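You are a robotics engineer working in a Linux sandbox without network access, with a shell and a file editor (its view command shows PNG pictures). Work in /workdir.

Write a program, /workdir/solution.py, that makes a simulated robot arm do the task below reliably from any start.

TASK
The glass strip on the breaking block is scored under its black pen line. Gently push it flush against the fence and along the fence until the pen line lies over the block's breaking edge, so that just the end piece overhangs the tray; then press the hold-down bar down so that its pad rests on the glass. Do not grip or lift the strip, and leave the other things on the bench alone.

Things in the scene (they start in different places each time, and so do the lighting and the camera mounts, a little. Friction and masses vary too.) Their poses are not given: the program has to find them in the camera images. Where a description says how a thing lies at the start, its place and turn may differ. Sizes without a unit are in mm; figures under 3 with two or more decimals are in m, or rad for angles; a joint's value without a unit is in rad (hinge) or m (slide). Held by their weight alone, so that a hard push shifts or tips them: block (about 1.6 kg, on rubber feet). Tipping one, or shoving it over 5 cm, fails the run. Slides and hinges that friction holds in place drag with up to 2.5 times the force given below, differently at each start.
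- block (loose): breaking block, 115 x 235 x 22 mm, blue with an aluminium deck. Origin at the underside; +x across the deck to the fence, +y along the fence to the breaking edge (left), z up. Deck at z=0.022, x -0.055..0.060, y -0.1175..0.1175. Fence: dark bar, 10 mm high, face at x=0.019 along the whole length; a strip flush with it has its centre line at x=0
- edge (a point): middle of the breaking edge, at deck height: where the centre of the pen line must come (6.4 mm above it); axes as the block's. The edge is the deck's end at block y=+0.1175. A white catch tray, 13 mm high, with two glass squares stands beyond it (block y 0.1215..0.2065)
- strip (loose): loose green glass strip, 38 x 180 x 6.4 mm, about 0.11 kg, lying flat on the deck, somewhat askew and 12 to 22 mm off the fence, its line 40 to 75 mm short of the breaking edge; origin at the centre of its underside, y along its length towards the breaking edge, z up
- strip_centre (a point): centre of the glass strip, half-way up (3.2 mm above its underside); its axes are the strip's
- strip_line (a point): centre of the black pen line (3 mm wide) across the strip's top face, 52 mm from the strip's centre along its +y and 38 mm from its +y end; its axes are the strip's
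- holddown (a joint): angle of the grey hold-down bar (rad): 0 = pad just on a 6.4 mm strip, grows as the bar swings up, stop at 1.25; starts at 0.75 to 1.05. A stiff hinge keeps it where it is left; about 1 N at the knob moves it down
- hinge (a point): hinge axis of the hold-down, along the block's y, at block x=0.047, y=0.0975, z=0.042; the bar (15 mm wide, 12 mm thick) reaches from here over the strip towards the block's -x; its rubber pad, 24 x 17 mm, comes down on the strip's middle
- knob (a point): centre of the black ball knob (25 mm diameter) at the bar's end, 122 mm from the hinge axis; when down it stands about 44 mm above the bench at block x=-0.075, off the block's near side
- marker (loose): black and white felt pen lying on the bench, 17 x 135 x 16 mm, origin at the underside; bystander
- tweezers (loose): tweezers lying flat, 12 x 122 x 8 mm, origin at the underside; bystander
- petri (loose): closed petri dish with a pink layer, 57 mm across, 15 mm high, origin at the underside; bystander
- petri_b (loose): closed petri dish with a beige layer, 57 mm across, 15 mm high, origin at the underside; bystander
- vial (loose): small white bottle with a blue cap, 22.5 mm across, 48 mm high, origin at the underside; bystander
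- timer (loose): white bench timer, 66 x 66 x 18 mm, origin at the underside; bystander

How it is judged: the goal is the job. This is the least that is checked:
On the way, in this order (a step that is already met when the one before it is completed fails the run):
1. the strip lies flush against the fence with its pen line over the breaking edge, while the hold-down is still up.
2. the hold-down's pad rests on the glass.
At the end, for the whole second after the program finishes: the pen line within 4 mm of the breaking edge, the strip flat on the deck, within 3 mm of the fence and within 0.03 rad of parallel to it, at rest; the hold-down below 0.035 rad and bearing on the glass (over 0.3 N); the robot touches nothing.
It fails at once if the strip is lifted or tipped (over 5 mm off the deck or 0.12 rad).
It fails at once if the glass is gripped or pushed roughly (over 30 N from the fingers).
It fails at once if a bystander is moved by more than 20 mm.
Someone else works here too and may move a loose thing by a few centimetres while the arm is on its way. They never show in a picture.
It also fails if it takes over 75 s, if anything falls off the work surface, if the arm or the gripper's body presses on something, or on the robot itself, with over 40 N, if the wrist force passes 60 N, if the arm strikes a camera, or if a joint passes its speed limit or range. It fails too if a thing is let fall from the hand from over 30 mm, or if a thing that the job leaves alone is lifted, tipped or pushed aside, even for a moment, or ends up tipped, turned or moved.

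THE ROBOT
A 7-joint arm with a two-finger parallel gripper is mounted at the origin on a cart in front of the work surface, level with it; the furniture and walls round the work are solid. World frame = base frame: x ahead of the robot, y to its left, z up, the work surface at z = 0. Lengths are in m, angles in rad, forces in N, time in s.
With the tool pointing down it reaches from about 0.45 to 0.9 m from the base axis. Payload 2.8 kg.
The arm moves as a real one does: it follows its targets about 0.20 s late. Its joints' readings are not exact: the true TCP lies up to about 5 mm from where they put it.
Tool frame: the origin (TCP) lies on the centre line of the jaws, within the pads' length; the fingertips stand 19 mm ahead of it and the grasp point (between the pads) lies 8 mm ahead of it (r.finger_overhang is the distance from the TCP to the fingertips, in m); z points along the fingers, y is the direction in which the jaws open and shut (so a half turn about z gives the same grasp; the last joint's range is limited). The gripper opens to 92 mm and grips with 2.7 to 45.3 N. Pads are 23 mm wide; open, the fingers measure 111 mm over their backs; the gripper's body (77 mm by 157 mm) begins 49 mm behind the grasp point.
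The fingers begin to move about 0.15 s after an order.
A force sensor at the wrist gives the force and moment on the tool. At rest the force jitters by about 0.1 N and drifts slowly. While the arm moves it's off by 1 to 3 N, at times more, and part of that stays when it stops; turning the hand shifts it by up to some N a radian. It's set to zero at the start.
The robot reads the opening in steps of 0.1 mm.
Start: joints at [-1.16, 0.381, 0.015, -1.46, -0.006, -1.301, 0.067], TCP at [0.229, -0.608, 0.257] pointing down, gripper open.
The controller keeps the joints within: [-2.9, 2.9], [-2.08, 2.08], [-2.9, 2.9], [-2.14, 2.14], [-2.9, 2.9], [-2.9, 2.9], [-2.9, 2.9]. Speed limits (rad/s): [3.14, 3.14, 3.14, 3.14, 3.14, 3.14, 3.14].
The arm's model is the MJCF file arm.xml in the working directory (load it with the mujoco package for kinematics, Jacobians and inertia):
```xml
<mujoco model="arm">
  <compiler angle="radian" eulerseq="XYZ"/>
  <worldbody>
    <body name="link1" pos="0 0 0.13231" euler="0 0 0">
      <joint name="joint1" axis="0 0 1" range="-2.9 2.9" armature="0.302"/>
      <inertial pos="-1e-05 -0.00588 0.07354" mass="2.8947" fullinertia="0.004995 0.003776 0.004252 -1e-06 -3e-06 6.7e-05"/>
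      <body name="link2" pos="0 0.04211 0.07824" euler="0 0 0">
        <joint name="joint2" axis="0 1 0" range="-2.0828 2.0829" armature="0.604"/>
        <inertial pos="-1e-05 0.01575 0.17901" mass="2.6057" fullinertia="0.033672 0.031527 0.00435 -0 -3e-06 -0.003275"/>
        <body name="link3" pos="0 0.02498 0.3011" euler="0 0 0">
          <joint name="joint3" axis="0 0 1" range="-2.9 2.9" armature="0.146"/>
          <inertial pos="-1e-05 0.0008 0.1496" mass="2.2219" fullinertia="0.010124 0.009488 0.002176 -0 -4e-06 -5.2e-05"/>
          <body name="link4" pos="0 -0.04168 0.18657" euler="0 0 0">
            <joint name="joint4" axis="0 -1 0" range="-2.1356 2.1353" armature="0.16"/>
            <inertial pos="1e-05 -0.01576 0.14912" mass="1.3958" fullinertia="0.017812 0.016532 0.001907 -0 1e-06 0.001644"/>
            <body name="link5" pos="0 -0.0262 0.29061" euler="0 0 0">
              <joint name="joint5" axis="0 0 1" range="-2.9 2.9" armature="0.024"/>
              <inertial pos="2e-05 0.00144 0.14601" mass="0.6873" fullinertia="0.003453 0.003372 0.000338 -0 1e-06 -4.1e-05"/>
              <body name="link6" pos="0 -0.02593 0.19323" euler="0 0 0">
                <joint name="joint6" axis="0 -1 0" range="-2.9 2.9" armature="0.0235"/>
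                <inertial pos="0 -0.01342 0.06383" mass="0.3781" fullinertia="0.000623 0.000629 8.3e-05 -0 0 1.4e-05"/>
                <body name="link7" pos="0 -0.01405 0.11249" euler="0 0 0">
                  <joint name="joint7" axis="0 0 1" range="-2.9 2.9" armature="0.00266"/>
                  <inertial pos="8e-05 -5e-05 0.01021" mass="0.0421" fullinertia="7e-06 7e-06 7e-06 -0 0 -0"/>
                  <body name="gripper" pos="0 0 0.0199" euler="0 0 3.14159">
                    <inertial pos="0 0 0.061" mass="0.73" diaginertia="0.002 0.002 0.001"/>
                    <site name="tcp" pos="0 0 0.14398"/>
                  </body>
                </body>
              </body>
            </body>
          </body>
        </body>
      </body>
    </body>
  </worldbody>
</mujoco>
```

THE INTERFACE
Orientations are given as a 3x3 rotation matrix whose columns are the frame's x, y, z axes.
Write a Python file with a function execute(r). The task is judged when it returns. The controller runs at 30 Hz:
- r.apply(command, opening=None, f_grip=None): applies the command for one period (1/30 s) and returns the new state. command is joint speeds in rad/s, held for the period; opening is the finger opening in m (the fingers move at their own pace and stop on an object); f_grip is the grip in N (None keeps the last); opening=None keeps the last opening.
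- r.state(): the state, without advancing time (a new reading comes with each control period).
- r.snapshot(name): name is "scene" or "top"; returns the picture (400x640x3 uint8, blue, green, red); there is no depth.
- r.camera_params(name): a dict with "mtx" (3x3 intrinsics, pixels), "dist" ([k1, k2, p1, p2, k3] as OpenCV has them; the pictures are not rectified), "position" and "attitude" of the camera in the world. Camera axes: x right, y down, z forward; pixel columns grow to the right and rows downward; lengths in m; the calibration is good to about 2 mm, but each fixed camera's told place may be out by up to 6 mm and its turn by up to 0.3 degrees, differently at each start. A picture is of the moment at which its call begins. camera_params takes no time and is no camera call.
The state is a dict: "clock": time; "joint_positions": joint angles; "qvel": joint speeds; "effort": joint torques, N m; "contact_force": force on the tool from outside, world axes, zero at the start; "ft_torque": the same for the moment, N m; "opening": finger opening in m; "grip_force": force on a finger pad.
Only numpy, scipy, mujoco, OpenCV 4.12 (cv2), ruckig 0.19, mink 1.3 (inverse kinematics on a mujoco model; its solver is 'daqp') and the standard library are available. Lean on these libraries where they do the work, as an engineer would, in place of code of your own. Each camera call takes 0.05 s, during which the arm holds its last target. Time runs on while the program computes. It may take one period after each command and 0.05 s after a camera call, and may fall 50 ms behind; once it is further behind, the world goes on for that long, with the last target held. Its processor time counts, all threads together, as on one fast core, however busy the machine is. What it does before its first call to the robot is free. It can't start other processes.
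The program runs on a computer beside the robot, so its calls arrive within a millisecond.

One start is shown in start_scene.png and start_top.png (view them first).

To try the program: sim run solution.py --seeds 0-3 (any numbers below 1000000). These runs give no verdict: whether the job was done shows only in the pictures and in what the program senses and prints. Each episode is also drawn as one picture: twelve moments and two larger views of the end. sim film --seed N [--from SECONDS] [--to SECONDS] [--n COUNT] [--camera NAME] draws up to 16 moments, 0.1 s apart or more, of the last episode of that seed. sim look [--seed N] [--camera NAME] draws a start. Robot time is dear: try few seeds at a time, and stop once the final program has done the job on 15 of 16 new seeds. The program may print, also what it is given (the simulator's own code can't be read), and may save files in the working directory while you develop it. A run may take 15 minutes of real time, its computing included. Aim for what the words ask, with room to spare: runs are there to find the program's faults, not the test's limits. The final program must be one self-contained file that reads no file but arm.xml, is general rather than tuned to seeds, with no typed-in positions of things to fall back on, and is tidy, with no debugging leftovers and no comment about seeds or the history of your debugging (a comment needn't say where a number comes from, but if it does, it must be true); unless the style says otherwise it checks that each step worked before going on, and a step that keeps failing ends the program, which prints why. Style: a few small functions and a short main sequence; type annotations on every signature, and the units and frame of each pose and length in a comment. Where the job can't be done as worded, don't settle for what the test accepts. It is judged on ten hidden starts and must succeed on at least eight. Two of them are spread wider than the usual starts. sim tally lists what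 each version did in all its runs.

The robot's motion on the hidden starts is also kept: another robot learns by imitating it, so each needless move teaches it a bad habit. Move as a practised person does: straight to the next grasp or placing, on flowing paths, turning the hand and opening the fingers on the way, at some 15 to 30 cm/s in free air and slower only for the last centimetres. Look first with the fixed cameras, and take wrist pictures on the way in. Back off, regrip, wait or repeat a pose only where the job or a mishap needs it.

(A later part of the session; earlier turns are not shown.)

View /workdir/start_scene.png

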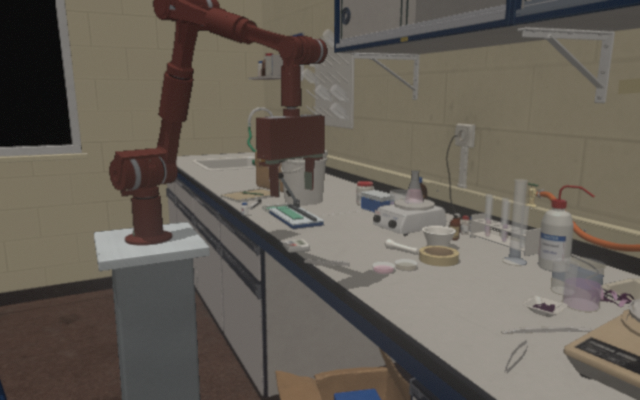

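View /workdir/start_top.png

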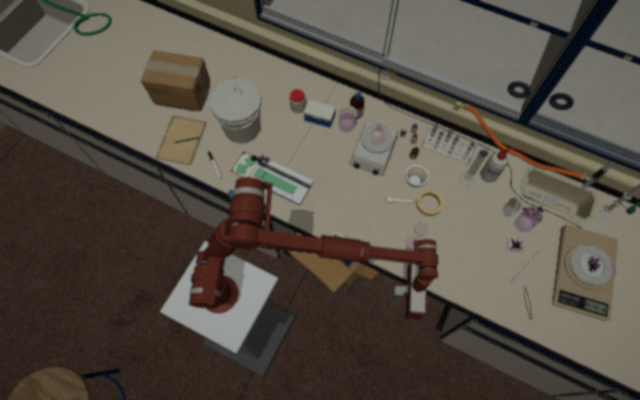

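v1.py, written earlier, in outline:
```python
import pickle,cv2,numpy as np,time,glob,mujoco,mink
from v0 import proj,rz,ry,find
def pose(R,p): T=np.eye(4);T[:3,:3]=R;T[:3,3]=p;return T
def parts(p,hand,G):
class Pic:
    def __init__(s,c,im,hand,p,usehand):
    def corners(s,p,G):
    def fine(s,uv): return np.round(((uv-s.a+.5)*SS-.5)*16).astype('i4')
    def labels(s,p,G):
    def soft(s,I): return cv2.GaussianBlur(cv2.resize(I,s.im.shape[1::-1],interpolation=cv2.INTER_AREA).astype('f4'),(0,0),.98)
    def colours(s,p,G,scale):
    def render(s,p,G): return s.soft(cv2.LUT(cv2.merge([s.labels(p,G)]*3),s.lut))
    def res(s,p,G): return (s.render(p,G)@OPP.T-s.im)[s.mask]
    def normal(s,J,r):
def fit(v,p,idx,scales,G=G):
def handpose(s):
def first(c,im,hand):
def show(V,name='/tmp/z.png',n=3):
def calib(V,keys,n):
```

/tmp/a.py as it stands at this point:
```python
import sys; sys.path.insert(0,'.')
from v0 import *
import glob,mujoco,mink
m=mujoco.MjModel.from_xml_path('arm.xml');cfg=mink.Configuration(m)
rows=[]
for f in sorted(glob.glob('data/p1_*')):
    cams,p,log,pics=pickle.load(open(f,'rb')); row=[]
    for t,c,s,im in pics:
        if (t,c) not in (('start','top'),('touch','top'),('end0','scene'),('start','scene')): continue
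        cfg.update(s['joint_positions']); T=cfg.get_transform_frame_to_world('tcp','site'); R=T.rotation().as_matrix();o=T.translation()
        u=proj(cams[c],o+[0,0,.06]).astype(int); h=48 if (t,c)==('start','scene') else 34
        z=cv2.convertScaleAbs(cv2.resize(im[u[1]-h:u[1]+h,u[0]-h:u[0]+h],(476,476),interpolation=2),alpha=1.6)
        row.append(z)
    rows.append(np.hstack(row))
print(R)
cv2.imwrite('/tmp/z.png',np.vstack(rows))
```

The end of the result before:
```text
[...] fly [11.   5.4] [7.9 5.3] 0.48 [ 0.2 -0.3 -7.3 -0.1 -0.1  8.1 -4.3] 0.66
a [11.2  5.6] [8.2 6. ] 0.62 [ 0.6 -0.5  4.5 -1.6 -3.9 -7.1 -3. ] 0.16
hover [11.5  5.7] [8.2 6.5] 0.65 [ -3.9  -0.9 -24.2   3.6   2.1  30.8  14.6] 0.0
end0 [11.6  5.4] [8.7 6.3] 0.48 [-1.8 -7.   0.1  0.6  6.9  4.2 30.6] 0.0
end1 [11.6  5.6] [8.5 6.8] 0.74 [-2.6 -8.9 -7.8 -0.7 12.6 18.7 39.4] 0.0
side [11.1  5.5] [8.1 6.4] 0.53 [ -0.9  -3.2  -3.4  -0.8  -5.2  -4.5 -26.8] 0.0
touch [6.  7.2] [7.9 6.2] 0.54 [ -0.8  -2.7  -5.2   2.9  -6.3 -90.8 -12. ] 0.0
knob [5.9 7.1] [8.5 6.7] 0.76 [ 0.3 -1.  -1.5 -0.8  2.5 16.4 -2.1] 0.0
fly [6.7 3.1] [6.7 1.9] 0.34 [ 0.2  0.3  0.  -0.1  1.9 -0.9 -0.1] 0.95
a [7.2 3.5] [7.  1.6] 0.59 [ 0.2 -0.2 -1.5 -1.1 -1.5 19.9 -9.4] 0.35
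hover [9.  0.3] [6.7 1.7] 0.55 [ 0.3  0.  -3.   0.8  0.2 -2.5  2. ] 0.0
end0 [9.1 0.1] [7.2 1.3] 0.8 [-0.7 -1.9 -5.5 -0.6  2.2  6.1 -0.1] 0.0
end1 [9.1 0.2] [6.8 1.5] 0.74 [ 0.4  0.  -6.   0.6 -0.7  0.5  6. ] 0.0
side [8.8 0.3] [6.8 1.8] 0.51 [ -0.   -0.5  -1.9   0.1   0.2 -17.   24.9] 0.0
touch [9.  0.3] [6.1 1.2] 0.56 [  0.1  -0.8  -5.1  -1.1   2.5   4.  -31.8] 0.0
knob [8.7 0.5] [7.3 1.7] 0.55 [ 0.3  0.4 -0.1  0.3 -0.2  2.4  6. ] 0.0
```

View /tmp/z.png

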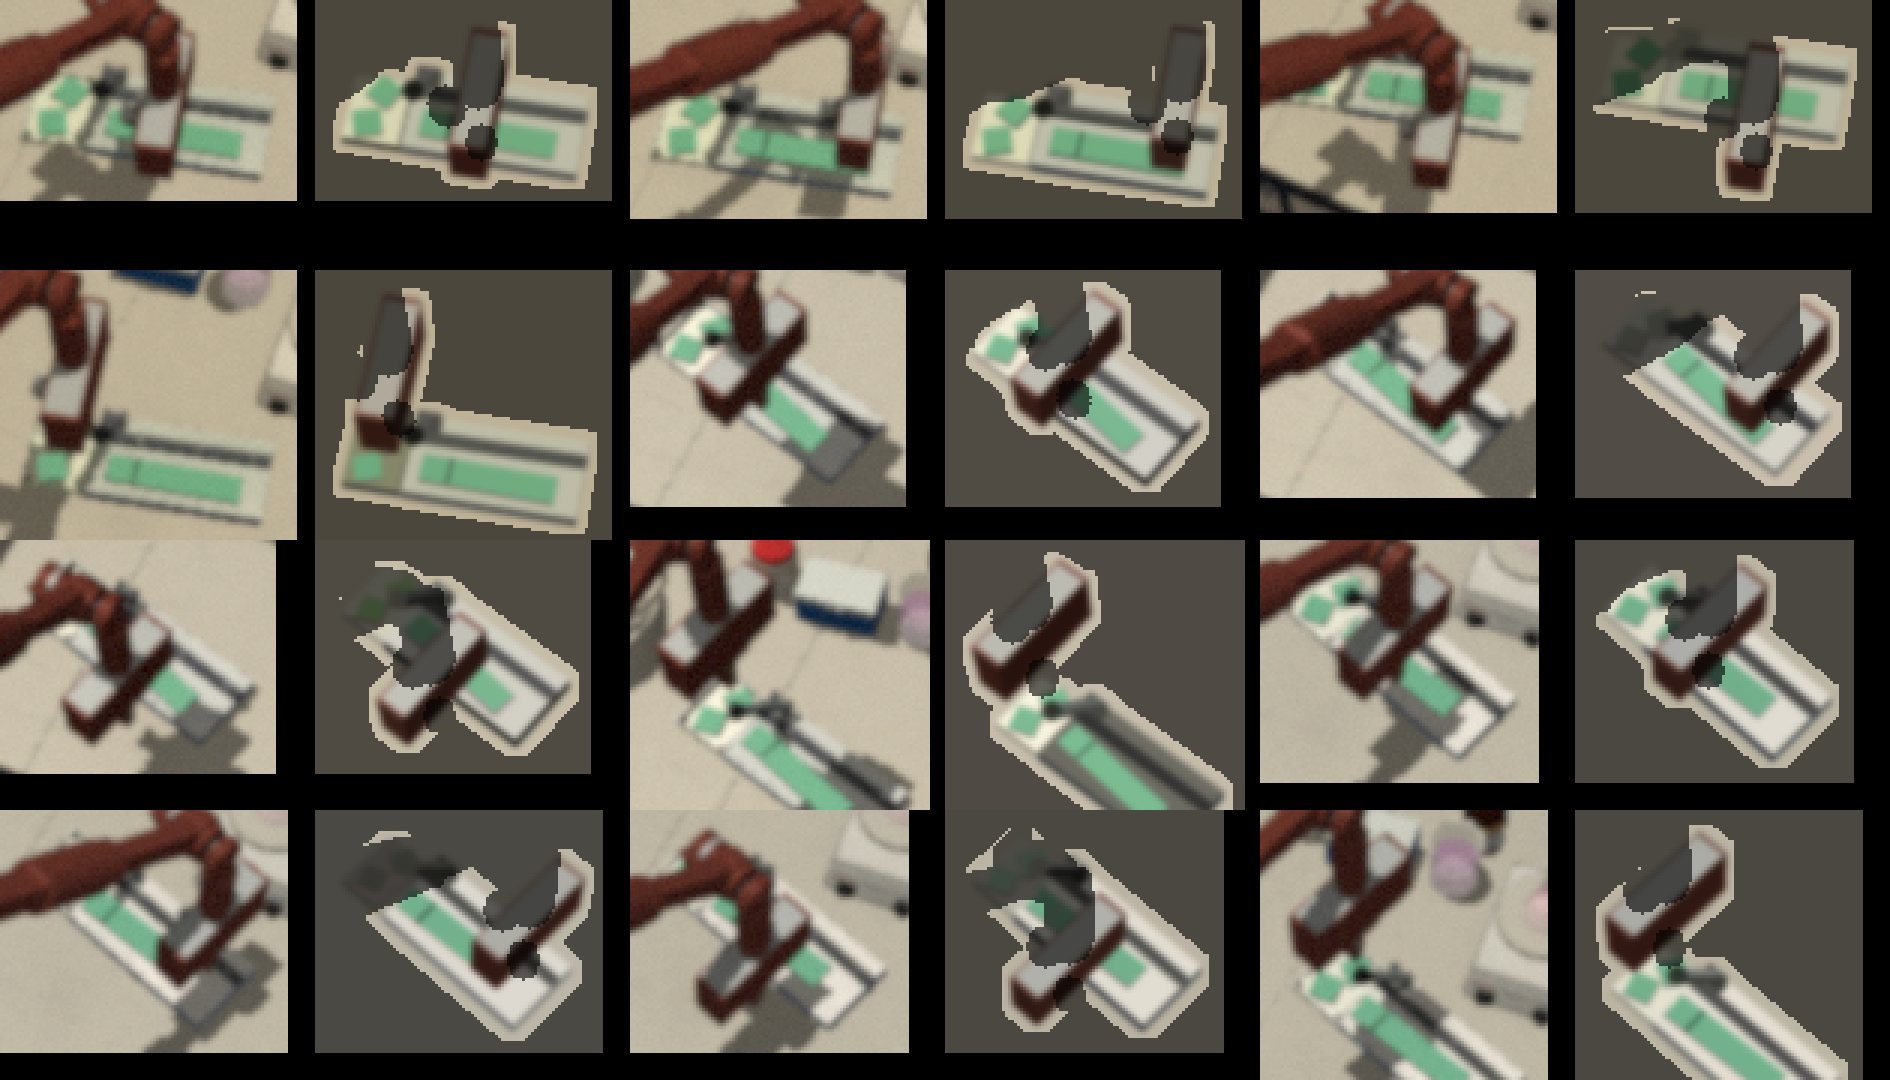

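```bash
cd /workdir; export OPENBLAS_NUM_THREADS=1; cat > /tmp/pal.py <<'E'
import sys; sys.path.insert(0,'.')
from v1 import *
C=[]
for i in range(12):
    d=pickle.load(open(f'data/s{i}.pkl','rb')); v,p,e=first(*d['top'][:2],handpose(d['s'])); c=v.col@OPP; C.append(c/np.median(v.bgr,(0,1))); print(c[0].round(),np.median(v.bgr,(0,1)),c[6].round(),c[9].round())
print(np.c_[np.arange(18),np.median(C,0),np.std(C,0)].round(2))
for f in sorted(glob.glob('data/p1_*')):
    cams,p,log,pics=pickle.load(open(f,'rb'))
    for t,c,s,im in pics:
        if c!='top':continue
        if t=='start': v,p0,e=first(cams[c],im,handpose(s)); b=np.median(v.bgr,(0,1))
        if t=='a': v=Pic(cams[c],im,handpose(s),p0,True); p,e=fit(v,coarse(v,p0),[7,8],SC[2:]); print(((v.col@OPP)[14:]/b).round(2).tolist())
E
python /tmp/pal.py
```

```text
[116. 136. 145.] [115. 136. 144.] [128. 145. 146.] [ 98. 132.  87.]
[124. 138. 143.] [124. 138. 144.] [160. 169. 174.] [107. 135.  88.]
[127. 138. 144.] [127. 138. 143.] [145. 149. 150.] [111. 137.  89.]
[129. 144. 152.] [129. 145. 152.] [152. 161. 163.] [111. 142.  94.]
[132. 152. 161.] [132. 152. 156.] [161. 165. 162.] [116. 151. 101.]
[141. 158. 164.] [141. 157. 163.] [169. 168. 165.] [122. 155. 100.]
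[135. 150. 156.] [135. 151. 157.] [168. 171. 170.] [129. 161. 110.]
[132. 156. 168.] [132. 156. 161.] [178. 174. 168.] [115. 155. 105.]
[130. 140. 145.] [130. 140. 145.] [149. 150. 151.] [118. 142.  98.]
[128. 140. 146.] [128. 141. 146.] [162. 165. 164.] [112. 140.  90.]
[118. 130. 135.] [117. 130. 133.] [142. 149. 152.] [106. 132.  88.]
[124. 139. 149.] [123. 139. 148.] [155. 162. 167.] [106. 136.  94.]
[[ 0.    1.    1.    1.01  0.    0.    0.01]
 [ 1.    0.51  0.49  0.48  0.17  0.16  0.15]
 [ 2.    1.26  1.19  1.13  0.05  0.08  0.1 ]
 [ 3.    0.59  0.52  0.62  0.22  0.19  0.2 ]
 [ 4.    0.86  0.99  0.63  0.03  0.03  0.03]
 [ 5.    0.53  0.47  0.46  0.13  0.13  0.13]
 [ 6.    1.22  1.11  1.06  0.07  0.05  0.06]
 [ 7.    0.56  0.52  0.5   0.11  0.1   0.1 ]
 [ 8.    0.47  0.43  0.41  0.03  0.04  0.03]
 [ 9.    0.87  0.99  0.63  0.03  0.02  0.03]
 [10.    0.48  0.52  0.35  0.06  0.07  0.05]
 [11.    0.37  0.34  0.34  0.06  0.06  0.06]
 [12.    0.61  0.56  0.52  0.05  0.05  0.05]
 [13.    0.34  0.34  0.29  0.11  0.1   0.09]
 [14.    0.94  0.92  0.84  0.03  0.02  0.03]
 [15.    0.94  0.92  0.84  0.03  0.02  0.03]
 [16.    0.94  0.92  0.84  0.03  0.02  0.03]
 [17.    0.94  0.92  0.84  0.03  0.02  0.03]]
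[[0.11, 0.12, 0.25], [0.37, 0.38, 0.42], [0.37, 0.36, 0.64], [1.07, 0.99, 0.95]]
[[0.14, 0.16, 0.28], [0.1, 0.12, 0.21], [0.41, 0.42, 0.66], [1.09, 1.02, 0.97]]
[[0.12, 0.14, 0.26], [0.15, 0.16, 0.27], [0.26, 0.27, 0.46], [1.07, 0.98, 0.94]]
```

```bash
cd /workdir; cat > solution.py <<'E'
"""Line the scored glass strip up on the breaking block and lower the hold-down onto it.

The shut fingers push the strip to the fence, then along it, and then press the knob down.
Poses come from fitting a drawn model of the block and the hand to the top camera's pictures;
the deck, the fence and the end of the hold-down's travel are found by touch.

Units are m, rad, s and N. Frames:
  world: the robot's base frame.
  block: origin at its underside, x towards the fence, y towards the breaking edge, z up.
  hand:  origin between the fingertips, x along the jaws' travel, z up towards the wrist.
"""
import time
from collections import deque
from typing import Any, Callable, Sequence

import cv2
import mink
import mujoco
import numpy as np
from ruckig import InputParameter, OutputParameter, Ruckig, Synchronization
from scipy.spatial.transform import Rotation

Array = np.ndarray
Vector = Sequence[float] | Array

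# Block frame, m.
DECK_Z, DECK_NEAR_X, FENCE_X, EDGE_Y = 0.022, -0.055, 0.019, 0.1175
HINGE = np.array([0.047, 0.0975, 0.042])
KNOB_IN_BAR = np.array([-0.122, 0.0, 0.002])  # from the hinge, with the bar down
KNOB_RADIUS = 0.0125
USUAL_STRIP = np.array([-0.017, 0.008, 0.0])  # x, y, yaw: middle of the strip's starting range
# Strip frame, m.
HALF_WIDTH, HALF_LENGTH, GLASS, LINE_Y = 0.019, 0.09, 0.0064, 0.052
GOAL_Y = EDGE_Y - LINE_Y  # block y of the strip's centre when the line is over the edge
# Hand frame, m: half sizes of the shut fingertips.
TIP_X, TIP_Y = 0.0065, 0.0115

PUSH_Z = DECK_Z + 0.0025  # block z of the fingertips while they push
FAST, BRISK, PUSH, CREEP = 0.28, 0.15, 0.04, 0.01  # m/s
TRIES = 3

# An estimate is one vector, indexed by:
BLOCK = [0, 1, 2]  # x, y, yaw in the world as the camera sees it
STRIP = [3, 4, 5]  # x, y, yaw in the block frame
BAR = [6]          # angle of the hold-down
HAND = [7, 8]      # world x, y at which the camera sees the hand, less what the joints say
HAND_Z = 9         # true height of the hand, less what the joints say


class Mishap(Exception):
    """A step did not turn out as it should."""


def pose(position: Vector, yaw: float = 0.0, pitch: float = 0.0) -> Array:
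    """4x4 transform: turned by yaw about z, then by pitch about its own y."""
    matrix = np.eye(4)
    matrix[:3, :3] = Rotation.from_euler("ZY", [yaw, pitch]).as_matrix()
    matrix[:3, 3] = position
    return matrix


def transform(frame: Array, points: Any) -> Array:
    """Points (..., 3) of a frame, expressed in that frame's parent."""
    return np.asarray(points) @ frame[:3, :3].T + frame[:3, 3]


def block_pose(estimate: Array) -> Array:
    """The block in the world as the camera sees it."""
    return pose([estimate[0], estimate[1], 0.0], estimate[2])


def knob_centre(angle: float) -> Array:
    """Block frame."""
    return transform(pose(HINGE, pitch=angle), KNOB_IN_BAR)


# ---------------------------------------------------------------- seeing

# Surfaces of the model. Those before GLASS_SIDE show the arm's shadow.
(BENCH, TRAY_SIDE, TRAY, BLOCK_SIDE, DECK, FENCE_SIDE, FENCE, GLASS_SIDE, SQUARE, STRIP_TOP,
 LINE, BRACKET, BAR_TOP, KNOB, HAND_END, HAND_SIDE, HAND_RIM, HAND_TOP) = range(18)
# Their usual blue, green and red as shares of the bench's; each fit refines them.
SHADES = np.array([
    (1, 1, 1), (.5, .5, .5), (1.26, 1.19, 1.13), (.53, .47, .46), (1.22, 1.11, 1.06),
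    (.56, .52, .5), (.47, .43, .41), (.59, .6, .55), (.86, .99, .63), (.87, .99, .63),
    (.48, .52, .35), (.37, .34, .34), (.61, .56, .52), (.22, .2, .19), (.12, .14, .26),
    (.13, .14, .26), (.37, .36, .62), (1.07, .99, .95)])
# Boxes: frame, limits in x, y and z (m), surface of the x faces, the y faces and the top.
BOXES = [
    ("block", (-.053, .042), (.1215, .198), (0, .013), (TRAY_SIDE, TRAY_SIDE, TRAY)),
    ("far square", (-.0184, .0184), (-.0184, .0184), (0, GLASS), (GLASS_SIDE, GLASS_SIDE, SQUARE)),
    ("near square", (-.0184, .0184), (-.0184, .0184), (0, GLASS), (GLASS_SIDE, GLASS_SIDE, SQUARE)),
    ("block", (DECK_NEAR_X, .06), (-EDGE_Y, EDGE_Y), (.001, DECK_Z), (BLOCK_SIDE, BLOCK_SIDE, DECK)),
    ("block", (FENCE_X, .0328), (-EDGE_Y, EDGE_Y), (DECK_Z, .032), (FENCE_SIDE, FENCE_SIDE, FENCE)),
    ("strip", (-HALF_WIDTH, HALF_WIDTH), (-HALF_LENGTH, HALF_LENGTH), (0, GLASS),
     (GLASS_SIDE, GLASS_SIDE, STRIP_TOP)),
    ("strip", (-HALF_WIDTH, HALF_WIDTH), (.0505, .0535), (GLASS, GLASS), (LINE,) * 3),
    ("block", (.038, .053), (.0823, .1127), (DECK_Z, .048), (BRACKET,) * 3),
    ("bar", (-.115, 0), (-.0075, .0075), (-.006, .006), (BRACKET, BRACKET, BAR_TOP)),
    ("hand", (-.0775, .0775), (-.0208, .0208), (.0795, .16), (HAND_END, HAND_SIDE, HAND_RIM)),
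    ("hand", (-.0728, .0716), (-.0208, .0183), (.16, .16), (HAND_TOP,) * 3)]
FAR_SQUARE, NEAR_SQUARE = pose([.0254, .1563, .003], -0.5), pose([-.0228, .1701, .003], 0.3)
CORNERS = np.array([[(x, y, z) for x in b[1] for y in b[2] for z in b[3]] for b in BOXES])
FACES = np.array([(0, 1, 3, 2), (4, 6, 7, 5), (0, 4, 5, 1), (2, 3, 7, 6), (0, 2, 6, 4), (1, 5, 7, 3)])
# Parts that are masked, not drawn (wrist, side stub, fingers): two ends (hand frame, m), width in pixels.
UNDRAWN = [([(0, 0, .17), (0, 0, .3)], 16), ([(0, .04, .09), (0, .04, .11)], 12),
           ([(0, 0, 0), (0, 0, .02)], 10)]
# Rows: brightness and two colour axes, from blue, green and red.
CHANNELS = np.array([[1, 1, 1], [-1, 2, -1], [-1, 0, 1]]) / np.sqrt([[3], [6], [2]])
NUDGE = np.array([1.2, 1.2, 12, 1.2, 1.2, 14, 12, 1.2, 1.2, 0]) * 1e-3  # finite-difference steps
FINE = 5  # the model is drawn this many times finer than the picture
ROUGH_FIT, CLOSE_FIT = (50, 35, 20, 12), (12, 8, 6, 6)  # outlier scale of each round, grey levels


def project(camera: dict, points: Array) -> Array:
    """Pixels (..., 2) of world points (..., 3)."""
    local = (points - camera["position"]) @ camera["attitude"]
    pixels, _ = cv2.projectPoints(local.reshape(-1, 3), np.zeros(3), np.zeros(3),
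                                  camera["mtx"], camera["dist"])
    return pixels.reshape(*points.shape[:-1], 2)


def grow(mask: Array, pixels: int) -> Array:
    return cv2.dilate(mask.astype(np.uint8), np.ones((2 * pixels + 1,) * 2, np.uint8)) > 0


def greenness(image: Array) -> Array:
    """1 on the glass, 0 on anything that is not green."""
    return np.clip((image[..., 1] - np.maximum(image[..., 0], image[..., 2])) / (0.2 * image[..., 1] + 1), 0, 1)


def redness(image: Array) -> Array:
    """1 on the robot, 0 on the bench and the block, in light or shade."""
    return np.clip((image[..., 2] / (image[..., 1] + 3) - 1.15) / 0.5, 0, 1)


class View:
    """One top picture, and the fitting of the model to it."""

    def __init__(self, camera: dict, picture: Array, hand: Array, keep_moving: Callable[[], None]) -> None:
        self.camera, self.picture = camera, picture.astype(np.float32)
        self.hand = hand  # world pose by the joints' readings
        self.keep_moving = keep_moving

    def frames(self, estimate: Array) -> dict[str, Array]:
        """World poses of the model's parts."""
        block = block_pose(estimate)
        return {"block": block, "far square": block @ FAR_SQUARE, "near square": block @ NEAR_SQUARE,
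                "strip": block @ pose([estimate[3], estimate[4], DECK_Z], estimate[5]),
                "bar": block @ pose(HINGE, pitch=estimate[6]), "hand": pose(estimate[7:]) @ self.hand}

    def corners(self, frames: dict[str, Array]) -> Array:
        """Pixels of every box's corners."""
        return project(self.camera, np.array([transform(frames[b[0]], c) for b, c in zip(BOXES, CORNERS)]))

    def focus(self, estimate: Array, with_hand: bool) -> None:
        """Crop the picture to the model."""
        boxes = [with_hand or b[0] != "hand" for b in BOXES]
        pixels = self.corners(self.frames(estimate))[boxes].reshape(-1, 2)
        self.origin = np.maximum(pixels.min(0).astype(int) - 9, 0)
        right, bottom = pixels.max(0).astype(int) + 9
        self.crop = self.picture[self.origin[1]:bottom, self.origin[0]:right]
        self.colours = SHADES * np.median(self.crop[redness(self.crop) < 0.3], axis=0)
        self.light = np.ones(self.crop.shape[:2], np.float32)

    def draw(self, estimate: Array) -> Array:
        """The surface that shows at each fine pixel of the crop."""
        self.keep_moving()
        frames = self.frames(estimate)
        knob = transform(frames["bar"], KNOB_IN_BAR)
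        radius = KNOB_RADIUS * self.camera["mtx"][0, 0] / np.linalg.norm(knob - self.camera["position"])
        quads = self.corners(frames)[:, FACES]
        u, v = quads[:, :, 1] - quads[:, :, 0], quads[:, :, 2] - quads[:, :, 1]
        facing = u[..., 0] * v[..., 1] < u[..., 1] * v[..., 0]
        quads, centre = (np.round(((p - self.origin + 0.5) * FINE - 0.5) * 16).astype(np.int32, order="C")
                         for p in (quads, project(self.camera, knob)))
        surfaces = np.zeros(np.multiply(self.crop.shape[:2], FINE), np.uint8)
        for box, box_quads, box_facing in zip(BOXES, quads, facing):
            for face in np.flatnonzero(box_facing):
                cv2.fillConvexPoly(surfaces, box_quads[face], box[4][face // 2], shift=4)
            if box[0] == "bar":
                cv2.circle(surfaces, centre.tolist(), int(radius * FINE * 16), KNOB, -1, shift=4)
        return surfaces

    def soften(self, fine: Array) -> Array:
        """A fine drawing at the camera's resolution and blur."""
        coarse = cv2.resize(fine, self.crop.shape[1::-1], interpolation=cv2.INTER_AREA)
        return cv2.GaussianBlur(coarse.astype(np.float32), (7, 7), 1.0)

    def render(self, estimate: Array) -> Array:
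        """The crop as the estimate predicts it, under the present colours and shadows."""
        table = np.zeros((1, 256, 4), np.uint8)
        table[0, :len(SHADES), :3] = self.colours.round().clip(0, 255)
        table[0, :GLASS_SIDE, 3] = table[0, :GLASS_SIDE, 1]
        image = self.soften(cv2.LUT(cv2.merge([self.draw(estimate)] * 4), table))
        tint = (self.colours[BENCH] / self.colours[BENCH, 1]).astype(np.float32)
        return image[..., :3] - (1 - self.light[..., None]) * image[..., 3:] * tint

    def usable(self, estimate: Array, hand: Array) -> Array:
        """Pixels of the crop that are not hidden by the undrawn parts of the robot."""
        hidden = grow((redness(self.crop) > 0.4) & ~grow(hand, 3), 2).astype(np.uint8)
        for ends, width in UNDRAWN:
            pixels = project(self.camera, transform(self.frames(estimate)["hand"], ends)) - self.origin
            cv2.line(hidden, *pixels.round().astype(int).tolist(), 1, width)
        return hidden == 0

    def adapt(self, estimate: Array, scale: float) -> tuple[Array, Array, Array]:
        """Update the shadows; give the pixels to use, their shares of each surface, and weights."""
        surfaces = self.draw(estimate)
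        shares = np.dstack([self.soften(cv2.compare(surfaces, k, cv2.CMP_EQ)) for k in range(len(SHADES))]) / 255
        clear = self.usable(estimate, shares[..., HAND_END:].sum(2) > 0.3)
        grey = self.colours.mean(1).astype(np.float32)
        lit = shares[..., :GLASS_SIDE] @ grey[:GLASS_SIDE] * clear
        seen = self.crop.mean(2) - shares[..., GLASS_SIDE:] @ grey[GLASS_SIDE:]
        both, model = (cv2.GaussianBlur(lit ** 3 * x, (0, 0), 1.5) + 1e5 for x in (seen, lit))
        self.light = np.clip(both / model, 0.4, 1.0)
        shares[..., :GLASS_SIDE] *= self.light[..., None]
        used = clear & grow(surfaces[FINE // 2::FINE, FINE // 2::FINE] != BENCH, 3)
        error = (shares[used] @ self.colours - self.crop[used]) @ CHANNELS.T
        return used, shares[used], 1 / (1 + (error / (scale * np.array([1.5, 1, 1]))) ** 2)

    def fit(self, estimate: Array, free: list[int], scales: Sequence[float]) -> Array:
        """Robust Gauss-Newton rounds on the free entries and, with them, the surfaces' colours."""
        estimate, count = estimate.copy(), len(free)
        for scale in scales:
            used, shares, weights = self.adapt(estimate, scale)
            base = self.render(estimate)[used]
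            error = (self.crop[used] - base) @ CHANNELS.T
            slopes = np.stack([(self.render(estimate + nudge)[used] - base) @ CHANNELS.T
                               for nudge in np.diag(NUDGE)[free]], axis=2)
            design = np.block([[slopes[:, c], *(shares * (c == k) for k in range(3))] for c in range(3)])
            weighted = design.T * weights.T.ravel()
            damping = np.r_[np.full(count, 30.0), np.full(3 * len(SHADES), scale / 3)]
            step = np.linalg.solve(weighted @ design + np.diag(damping), weighted @ error.T.ravel())
            estimate[free] += np.clip(1.2 * step[:count], -4, 4) * NUDGE[free]
            self.colours = self.colours + step[count:].reshape(3, -1).T @ CHANNELS
        return estimate

    def find_strip(self) -> Array:
        """World x, y, yaw of the best match for the strip, anywhere within the arm's reach."""
        cell = 0.004
        x, y = np.meshgrid(np.arange(0.3, 0.95, cell), np.arange(-0.55, 0.55, cell), indexing="ij")
        pixels = project(self.camera, np.dstack([x, y, np.full_like(x, DECK_Z + GLASS)])).astype(np.float32)
        flat = cv2.remap(self.picture, pixels, None, cv2.INTER_LINEAR)
        vote = (2 * greenness(flat) - 1) * ~grow(redness(flat) > 0.4, 1)
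        u, v = np.mgrid[-27:28, -27:28] * cell
        matches = []
        for yaw in np.arange(-0.9, 0.9, 0.04):
            self.keep_moving()
            across, along = abs(u * np.cos(yaw) + v * np.sin(yaw)), abs(v * np.cos(yaw) - u * np.sin(yaw))
            outside = np.maximum(across - HALF_WIDTH, along - HALF_LENGTH)
            kernel = np.clip(-outside / cell, -0.4, 1) * (outside < 0.01)
            score = cv2.filter2D(vote, -1, kernel.astype(np.float32))
            best = np.unravel_index(score.argmax(), score.shape)
            matches.append((score[best], x[best], y[best], yaw))
        return np.array(max(matches)[1:])

    def find_hand(self, estimate: Array) -> Array:
        """Shift the drawn hand onto the red one in the picture, to the nearest pixel."""
        reach, surfaces = 7, self.draw(estimate)
        red, body = (self.soften(cv2.inRange(surfaces, HAND_END, last)) / 255 for last in (HAND_RIM, HAND_TOP))
        mask = grow(body > 0.5, 2) & self.usable(estimate, np.ones_like(body))
        padded = cv2.copyMakeBorder(redness(self.crop), *[reach] * 4, cv2.BORDER_CONSTANT)
        misfit = cv2.matchTemplate(padded, red, cv2.TM_SQDIFF, mask=mask.astype(np.uint8))
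        middle = transform(self.hand, [0, 0, 0.12])
        per_metre = (project(self.camera, middle + 0.01 * np.eye(3)[:2]) - project(self.camera, middle)).T / 0.01
        estimate = estimate.copy()
        estimate[HAND] += np.linalg.solve(per_metre, np.array(cv2.minMaxLoc(misfit)[2]) - reach)
        return estimate

    def find_bar(self, estimate: Array) -> Array:
        """Try the hold-down's raised angles and keep the one that matches best."""
        self.colours[KNOB] = SHADES[KNOB] * self.colours[BENCH]
        trials = [np.r_[estimate[:6], angle, estimate[7:]] for angle in np.arange(0.55, 1.26, 0.05)]
        return min(trials, key=lambda trial: np.abs(self.render(trial) - self.crop).sum())

    def agreement(self, estimate: Array) -> float:
        """Overlap, 0 to 1, of the glass in the picture with the glass in the model."""
        used, _, _ = self.adapt(estimate, CLOSE_FIT[-1])
        seen, drawn = greenness(self.crop[used]), greenness(self.render(estimate)[used])
        return float(np.minimum(seen, drawn).sum() / (np.maximum(seen, drawn).sum() + 1))

    def guess(self, estimate: Array) -> Array:
        """A rough estimate, from the strip alone."""
        x, y, yaw = self.find_strip()
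        origin = transform(pose([x, y, 0], yaw), -USUAL_STRIP)
        return np.r_[origin[:2], yaw, USUAL_STRIP, estimate[6:]]

    def survey(self, guess: Array) -> Array:
        """Block, strip and hold-down, from a rough estimate."""
        self.focus(guess, with_hand=False)
        estimate = self.find_bar(self.fit(guess, BLOCK + STRIP, ROUGH_FIT + CLOSE_FIT[:2]))
        estimate = self.fit(estimate, BLOCK + STRIP + BAR, CLOSE_FIT)
        if self.agreement(estimate) < 0.75:
            raise Mishap("the block and the strip cannot be made out")
        return estimate


# ---------------------------------------------------------------- moving

PERIOD, LAG = 1 / 30, 0.2  # s
HAND_TO_TOOL = np.array([[0, -1, 0], [-1, 0, 0], [0, 0, -1]])
SWIVEL = -0.5  # joint 3: holds the forearm out of the camera's view of the pen line
FORCE_LIMIT = 25.0


class Arm:
    """Smooth fingertip motion. A goal is world x, y, z of the fingertips, hand yaw, hand lean, joint 3."""

    def __init__(self, r: Any) -> None:
        self.r, self.state = r, r.state()
        model = mujoco.MjModel.from_xml_path("arm.xml")
        self.commanded, self.measured = (mink.Configuration(model, self.state["joint_positions"]) for _ in range(2))
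        self.tool_task = mink.FrameTask("tcp", "site", position_cost=1.0, orientation_cost=0.3)
        self.elbow_task = mink.PostureTask(model, cost=[0, 0, 0.02, 0, 0, 0, 0])
        self.limits = [mink.ConfigurationLimit(model)]
        self.tool_in_hand = pose([0, 0, r.finger_overhang])
        self.tool_in_hand[:3, :3] = HAND_TO_TOOL

        hand = self.hand()
        self.planner, self.plan, self.output = Ruckig(6, PERIOD), InputParameter(6), OutputParameter(6)
        start = [*hand[:3, 3], np.arctan2(hand[1, 0], hand[0, 0]), 0.0, self.state["joint_positions"][2]]
        self.plan.current_position = self.plan.target_position = start
        self.plan.max_velocity = [FAST] * 3 + [1.0] * 3
        self.plan.max_acceleration = [0.9] * 3 + [3.0] * 3
        self.plan.max_jerk = [8.0] * 3 + [20.0] * 3
        self.plan.synchronization = Synchronization.Phase

        self.trail = deque(maxlen=12)  # time and world position of the recent commands
        self.forces = deque([self.state["contact_force"]] * 12, maxlen=12)
        self.sag = np.zeros(3)  # world: where the fingertips settle, less where they were sent
        self.stepped = time.process_time()

    def hand(self) -> Array:
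        """World pose of the hand frame by the joints' readings."""
        self.measured.update(self.state["joint_positions"])
        tool = self.measured.get_transform_frame_to_world("tcp", "site").as_matrix()
        return tool @ np.linalg.inv(self.tool_in_hand)

    def force_rise(self) -> Array:
        """Change of the world force over the last third of a second, which drops the sensor's offset."""
        return self.forces[-1] - np.median(list(self.forces)[:5], axis=0)

    def step(self) -> None:
        """One control period along the planned motion, with the fingers shut."""
        self.planner.update(self.plan, self.output)
        self.output.pass_to_input(self.plan)
        *position, yaw, lean, swivel = self.plan.current_position
        position = position - self.sag
        self.tool_task.set_target(mink.SE3.from_matrix(pose(position, yaw, lean) @ self.tool_in_hand))
        self.elbow_task.set_target(np.full(7, swivel))
        speeds = mink.solve_ik(self.commanded, [self.tool_task, self.elbow_task], PERIOD, "daqp",
                               damping=1e-6, limits=self.limits)
        self.commanded.integrate_inplace(speeds, PERIOD)
        self.state = self.r.apply(speeds, opening=0.0, f_grip=20.0)
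        self.stepped = time.process_time()
        self.forces.append(self.state["contact_force"])
        self.trail.append([self.state["clock"], *position])
        self.track_sag()

    def track_sag(self) -> None:
        """Learn the servo's standing error while the hand moves slowly and presses on nothing."""
        times, *path = np.transpose(self.trail)
        if np.linalg.norm(np.ptp(path, axis=1)) < 0.02 and np.linalg.norm(self.forces[-1]) < 3.0:
            due = [np.interp(times[-1] - LAG, times, axis) for axis in path]
            self.sag += 0.1 * (self.hand()[:3, 3] - due - self.sag)

    def keep_moving(self) -> None:
        """Called during long computations, so that the motion goes on."""
        if time.process_time() - self.stepped > 0.75 * PERIOD:
            self.step()

    def aim(self, goal: Array, speed: float) -> None:
        way = np.abs(goal[:3] - self.plan.current_position[:3]) + 1e-9
        self.plan.max_velocity = [speed * way.max() / np.linalg.norm(way)] * 3 + [1.0] * 3
        self.plan.target_position = goal.tolist()

    def remaining(self) -> float:
        """Distance from the commanded fingertips to the goal."""
        return float(np.linalg.norm(np.subtract(self.plan.target_position, self.plan.current_position)[:3]))

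    def stop(self) -> None:
        """Hold where the hand really is, dropping the part of the command it has not yet followed."""
        here = [*self.hand()[:3, 3], *self.plan.current_position[3:]]
        self.plan.current_position = self.plan.target_position = here
        self.plan.current_velocity = self.plan.current_acceleration = [0.0] * 6

    def run(self, within: float) -> None:
        """Go on until the goal is this near; the next goal then rounds the corner."""
        while self.remaining() > within:
            self.step()
            if np.linalg.norm(self.forces[-1]) > FORCE_LIMIT and self.forces[-1] @ self.plan.current_velocity[:3] < 0:
                self.stop()
                raise Mishap("the hand ran into something")

    def feel(self, goal: Array, force: float) -> bool:
        """Creep towards the goal and stop at a resistance of this force; False if there is none."""
        way = goal[:3] - self.plan.current_position[:3]
        self.aim(goal, CREEP)
        while self.remaining() > 1e-4:
            self.step()
            if -self.force_rise() @ way > force * np.linalg.norm(way):
                self.stop()
                return True
        return False


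class Cell:
    """The arm, the top camera and the present estimate. Points are fingertip places in the block frame."""

    def __init__(self, r: Any) -> None:
        self.r, self.arm, self.camera = r, Arm(r), r.camera_params("top")
        self.estimate = np.zeros(10)
        self.lean = 0.0

    def look(self) -> View:
        return View(self.camera, self.r.snapshot("top"), self.arm.hand(), self.arm.keep_moving)

    def block(self) -> Array:
        """The block in the world as the joints' readings have it."""
        return pose(-self.estimate[7:]) @ block_pose(self.estimate)

    def tip(self) -> Array:
        return transform(np.linalg.inv(self.block()), self.arm.hand()[:3, 3])

    def choose_lean(self) -> None:
        """Lean the hand outwards just enough to keep the elbow off its stop at the nearest points."""
        nearest_wrist, hand_length = 0.485, 0.295
        points = transform(self.block(), [knob_centre(0.0), (DECK_NEAR_X, 0, 0)])[:, :2]
        radii = np.linalg.norm(points, axis=1)
        outwards = points @ self.block()[:2, 0] / radii
        self.lean = float(np.clip(np.max((nearest_wrist - radii) / (hand_length * outwards)), 0, 0.4))

    def goal(self, point: Vector) -> Array:
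        """The arm's goal that puts the lowest edge of the fingertips at the point's height."""
        position = transform(self.block(), point) + [0, 0, TIP_X * np.sin(self.lean)]
        return np.r_[position, self.estimate[2], self.lean, SWIVEL]

    def aim(self, point: Vector, speed: float) -> None:
        self.arm.aim(self.goal(point), speed)

    def move(self, point: Vector, speed: float, within: float) -> None:
        self.aim(point, speed)
        self.arm.run(within)

    def feel(self, point: Vector, force: float, what: str) -> Array:
        """Creep towards the point until something resists; give where that was."""
        if not self.arm.feel(self.goal(point), force):
            raise Mishap(f"{what} was not felt where it should be")
        return self.tip() - [0, 0, TIP_X * np.sin(self.lean)]


# ---------------------------------------------------------------- the job

def beside_strip(estimate: Array, z: float) -> Array:
    """Block frame: over the deck by the strip's near side, with the hand's body clear of the knob."""
    x, y, yaw = estimate[STRIP]
    push_y = min(y, 0.012)
    side = x - HALF_WIDTH - (push_y - y) * yaw - TIP_Y * abs(yaw)
    return np.array([side - min(0.006, (side - DECK_NEAR_X) / 2) - TIP_X, push_y, z])


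def on_knob(angle: float) -> Array:
    """Block frame: the fingertips on the ball, placed so that it rolls under them as the bar comes down."""
    return knob_centre(angle) + [0.001 + 0.011 * angle, 0, KNOB_RADIUS]


def find_block(cell: Cell) -> None:
    """Look, and set off for the strip while the picture is worked out in full."""
    view = cell.look()
    cell.estimate = view.guess(np.r_[np.zeros(6), 0.9, cell.estimate[7:]])
    cell.choose_lean()
    cell.aim(beside_strip(cell.estimate, 0.085), FAST)
    cell.estimate = view.survey(cell.estimate)
    cell.choose_lean()


def land_beside_strip(cell: Cell) -> None:
    """On the way in, register the camera to the hand and see if anything was moved; then touch the deck."""
    cell.move(beside_strip(cell.estimate, 0.085), FAST, within=0.015)
    cell.aim(beside_strip(cell.estimate, DECK_Z + 0.025), 0.07)
    view = cell.look()
    view.focus(cell.estimate, with_hand=True)
    cell.estimate = view.fit(view.find_hand(cell.estimate), HAND, CLOSE_FIT)
    if view.agreement(cell.estimate) < 0.8:
        cell.estimate = view.survey(view.guess(cell.estimate))
        cell.choose_lean()
        view.focus(cell.estimate, with_hand=True)
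        cell.estimate = view.fit(view.find_hand(cell.estimate), HAND, CLOSE_FIT)
    cell.move(beside_strip(cell.estimate, DECK_Z + 0.022), BRISK, within=0.005)
    cell.move(beside_strip(cell.estimate, DECK_Z + 0.006), 0.08, within=0.001)
    touched = cell.feel(beside_strip(cell.estimate, DECK_Z - 0.009), 3.0, "the deck")

    # The camera looks at a slant, so the error in height had passed for a sideways one.
    error, ray = DECK_Z - touched[2], cell.arm.hand()[:3, 3] - cell.camera["position"]
    cell.estimate[7:] += error * ray / ray[2]


def push_to_fence(cell: Cell) -> None:
    """Slide the strip across until the fence stops it."""
    x, y, _ = beside_strip(cell.estimate, PUSH_Z)
    flush_x = FENCE_X - 2 * HALF_WIDTH - TIP_X
    cell.move([x, y, PUSH_Z], PUSH, within=0.001)
    cell.move([flush_x - 0.004, y, PUSH_Z], PUSH, within=0.0005)
    touched = cell.feel([flush_x + 0.008, y, PUSH_Z], 2.5, "the fence")
    cell.estimate[STRIP] = [0.0, cell.estimate[4], 0.0]
    cell.move([touched[0] - 0.005, y, PUSH_Z + 0.002], BRISK, within=0.002)


def push_along_fence(cell: Cell) -> None:
    """Push the strip by its end, a little off centre so that it hugs the fence, and steer by sight."""
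    way = np.sign(GOAL_Y - cell.estimate[4])
    lead = way * (HALF_LENGTH + TIP_Y)  # from the fingertips to the strip's centre, along block y
    start_y, first_x, last_x = cell.estimate[4] - lead - way * 0.008, -0.011, -0.009
    cell.move([first_x, start_y - way * 0.004, max(cell.tip()[2], DECK_Z + 0.018)], BRISK, within=0.008)
    cell.move([first_x, start_y, PUSH_Z], BRISK, within=0.002)
    travel = abs(GOAL_Y - cell.estimate[4])
    for left in (0.028, 0.008):
        if travel > left + 0.01:
            cell.move([last_x, GOAL_Y - lead, PUSH_Z], PUSH, within=left)
            cell.aim([last_x, GOAL_Y - lead - way * 0.004, PUSH_Z], PUSH * 0.6)
            tip_y, view = cell.tip()[1], cell.look()
            cell.estimate[4] = tip_y + lead
            view.focus(cell.estimate, with_hand=False)
            cell.estimate = view.fit(cell.estimate, STRIP, CLOSE_FIT)
            lead = cell.estimate[4] - tip_y
    cell.move([last_x, GOAL_Y - lead, PUSH_Z], 2 * CREEP, within=1e-4)
    for _ in range(round(LAG / PERIOD)):
        cell.arm.step()
    cell.estimate[4] = GOAL_Y
    cell.move([last_x, GOAL_Y - lead - way * 0.006, PUSH_Z + 0.004], BRISK, within=0.004)


def check_on_way_to_knob(cell: Cell) -> None:
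    """Rise over the knob and measure the strip from there, where the hand hides little of it."""
    above = on_knob(cell.estimate[6]) + [0, 0, 0.025]
    x, y, _ = cell.tip()
    cell.move([x, y + 0.02 * (y < above[1]), above[2]], FAST, within=0.05)
    cell.move(above, FAST, within=0.001)
    view = cell.look()
    view.focus(cell.estimate, with_hand=False)
    cell.estimate = view.fit(cell.estimate, STRIP, CLOSE_FIT)


def press_holddown(cell: Cell) -> None:
    """Follow the knob's arc down, then press until the pad bears on the glass."""
    for angle in np.arange(cell.estimate[6], 0.06, -0.04):
        cell.move(on_knob(angle), 0.1, within=0.014)
    cell.move(on_knob(0.04), 0.1, within=0.001)
    touched = cell.feel(on_knob(0.0) - [0, 0, 0.008], 5.0, "the end of the hold-down's travel")
    cell.move(touched + [0, 0, 0.06], BRISK, within=1e-4)


def execute(r: Any) -> None:
    cv2.setNumThreads(1)
    cell = Cell(r)
    find_block(cell)
    land_beside_strip(cell)
    push_to_fence(cell)
    push_along_fence(cell)
    check_on_way_to_knob(cell)
    press_holddown(cell)
E
cat > /tmp/off.py <<'E'
import sys; sys.path.insert(0,'.')
import pickle,glob,time,numpy as np,cv2
import solution as S
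from v1 import handpose
np.set_printoptions(precision=4,suppress=True,linewidth=170)
nop=lambda:None; E0=np.r_[np.zeros(6),.9,0,0,0]
for i in range(12):
    d=pickle.load(open(f'data/s{i}.pkl','rb')); t=time.time(); v=S.View(*d['top'][:2],handpose(d['s']),nop); g=v.guess(E0); t1=time.time(); e=v.survey(g); print(i,e[:7],round(v.agreement(e),2),round(t1-t,2),round(time.time()-t1,2))
for f in sorted(glob.glob('data/p1_*')):
    cams,p,log,pics=pickle.load(open(f,'rb'))
    for t,c,s,im in pics:
        if c!='top' or (t=='fly' and handpose(s)[0,3]<.42):continue
        v=S.View(cams[c],im,handpose(s),nop)
        if t=='start': e0=v.survey(v.guess(E0)); continue
        t0=time.time(); v.focus(e0,True); e=v.fit(v.find_hand(e0),S.HAND,S.CLOSE_FIT); a=v.agreement(e); t0=time.time()-t0
        v.focus(e,False); b=e.copy(); b[3:6]+=[.001,.003,.01]; b=v.fit(b,S.STRIP,S.CLOSE_FIT)
        ag=[]
        for k in(0,1): x=e.copy(); x[k]+=.006; ag.append(v.agreement(x))
        try: q=v.survey(v.guess(e)); q=((q-e)[:7]*1e3).round(1)
        except S.Mishap: q='fail'
        print(f'{t:6}',(e[7:9]*1e3).round(1),round(a,2),np.round(ag,2),round(t0,2),((b-e)[3:6]*1e3).round(1),q)
E
OPENBLAS_NUM_THREADS=1 python /tmp/off.py
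```

```text
0 [ 0.5507 -0.1348  0.2651 -0.0197  0.005  -0.0221  0.9077] 0.93 0.22 0.29
1 [ 0.5964 -0.1926 -0.2961 -0.0149  0.0228  0.045   0.9196] 0.93 0.18 0.27
2 [ 0.5883 -0.2261  0.0496 -0.0223  0.0065 -0.0723  0.9608] 0.91 0.17 0.25
3 [ 0.5836 -0.062  -0.2502 -0.017   0.016  -0.088   0.8374] 0.91 0.17 0.25
4 [ 0.501  -0.0167 -0.1351 -0.0223  0.0035 -0.0957  0.7736] 0.89 0.17 0.25
5 [ 0.5825 -0.1793 -0.2597 -0.0169  0.0042 -0.0599  1.003 ] 0.88 0.17 0.26
6 [ 0.5326 -0.1729  0.1584 -0.0144  0.0225  0.0842  0.7702] 0.9 0.17 0.25
7 [ 0.4991 -0.0475  0.1691 -0.0142  0.0049 -0.0277  0.8063] 0.9 0.22 0.3
8 [ 0.6465 -0.0412 -0.0759 -0.0121  0.0125 -0.0322  0.9466] 0.91 0.22 0.34
9 [ 0.4949 -0.0992 -0.1651 -0.0196  0.0209  0.0651  0.9867] 0.88 0.21 0.35
10 [ 0.5189 -0.0161 -0.2869 -0.0202  0.0236 -0.0643  1.0486] 0.91 0.18 0.37
11 [ 0.5587 -0.2381 -0.2169 -0.0182 -0.0052  0.0687  0.8843] 0.95 0.17 0.26
a      [-4.  10.9] 0.92 [0.73 0.76] 0.07 [ 0.6  0.4 -7.5] [-0.1 -0.2 -0.1  0.6  0.7 -7.7  0.4]
hover  [-4.1 11.1] 0.9 [0.71 0.75] 0.07 [ 0.7  0.4 -9.5] [  0.    0.2   0.5   0.6   0.3 -11.6  -0.9]
end0   [-3.1 11.6] 0.9 [0.73 0.8 ] 0.08 [ 0.6 -0.  15.7] [ -0.1   0.5  -3.3   0.8  -0.6  20.6 378.1]
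end1   [-4.  11.2] 0.9 [0.72 0.77] 0.07 [ 0.6  0.4 -0.9] [ 0.   0.2 -1.5  0.5  0.1  2.2  0.6]
side   [-3.8 11.2] 0.93 [0.72 0.8 ] 0.07 [-0.1 -0.   0.7] [ -0.4   1.4  -1.2   0.   -1.4   2.3 -10.4]
touch  [-3.9 11.5] 0.92 [0.75 0.85] 0.07 [ 0.3  0.4 -3.8] [  -0.3    0.9   -0.9    0.5   -0.6   -2.5 -200.1]
knob   [-3.7 10.4] 0.92 [0.73 0.81] 0.09 [ 0.3  0.1 -0.9] [-0.1  0.1 -0.2  0.4 -0.1 -0.5 45.1]
fly    [8.1 5.3] 0.89 [0.66 0.75] 0.07 [ 0.4  0.4 -6.8] [  11.7   -9.4 -411.1  -19.7   -9.   407.5   48.7]
a      [8.3 6.2] 0.88 [0.68 0.8 ] 0.07 [ 0.1  1.5 -0.9] [  0.2  -0.3   2.3  -0.4   2.1   3.1 422.3]
hover  [8.  6.2] 0.87 [0.71 0.84] 0.07 [-0.5  0.6  3.8] [   5.7   -3.1 -255.7  -10.9   -4.8  252.5   91.7]
end0   [8.6 6.2] 0.89 [0.69 0.8 ] 0.07 [ 0.4  0.3 -6.8] [   0.9    2.3   -3.9    0.    -1.8    2.  -304.3]
end1   [8.4 6.2] 0.83 [0.67 0.72] 0.07 [ 0.7  1.7 -0.9] [ 0.5  1.5 -0.7  0.7 -0.2 -0.9  1.1]
side   [8.  6.2] 0.89 [0.67 0.77] 0.09 [ 0.6  1.7 -8.2] [  -0.1   -1.    -1.1    0.6    2.6   -4.6 -174.2]
touch  [7.9 6. ] 0.82 [0.64 0.73] 0.09 [-3.1  1.5 39.8] fail
knob   [8.5 6.5] 0.9 [0.71 0.8 ] 0.11 [ 0.5  1.3 -3.3] [-0.3  0.3 -3.6  0.9  0.5 -1.6  1.7]
fly    [6.9 2.1] 0.91 [0.7  0.78] 0.09 [ 0.4  2.9 -9.7] fail
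a      [7.2 1.5] 0.89 [0.71 0.76] 0.12 [ 0.4 -0.4 -8.6] [ 0.1  0.2 -3.6  0.1 -1.1  3.  -3.5]
hover  [7.  1.5] 0.88 [0.73 0.79] 0.12 [  0.8   0.2 -10.1] fail
end0   [7.1 1.6] 0.91 [0.7  0.84] 0.12 [0.6 0.7 0.1] [   5.3   17.7    0.5    0.4  -17.4   -0.8 -369.7]
end1   [7.1 1.9] 0.87 [0.7  0.73] 0.13 [ 1.7  0.6 -1.9] [  2.1   7.    1.3   2.1  -6.7   0.1 336.4]
side   [7.2 1.8] 0.88 [0.68 0.77] 0.12 [  0.8   0.9 -16.7] [   1.8    4.9   -0.5    1.    -4.8  -18.1 -313.7]
touch  [7.4 1.6] 0.83 [0.61 0.67] 0.13 [-1.7  0.7 15.3] [  -0.2   -0.2   -2.5   -0.6    0.8    6.8 -327.5]
knob   [7.8 1.5] 0.89 [0.73 0.82] 0.17 [ 0.7  0.7 -0.2] [ 0.3  0.6 -2.   0.6  0.1  3.1  7.5]
```

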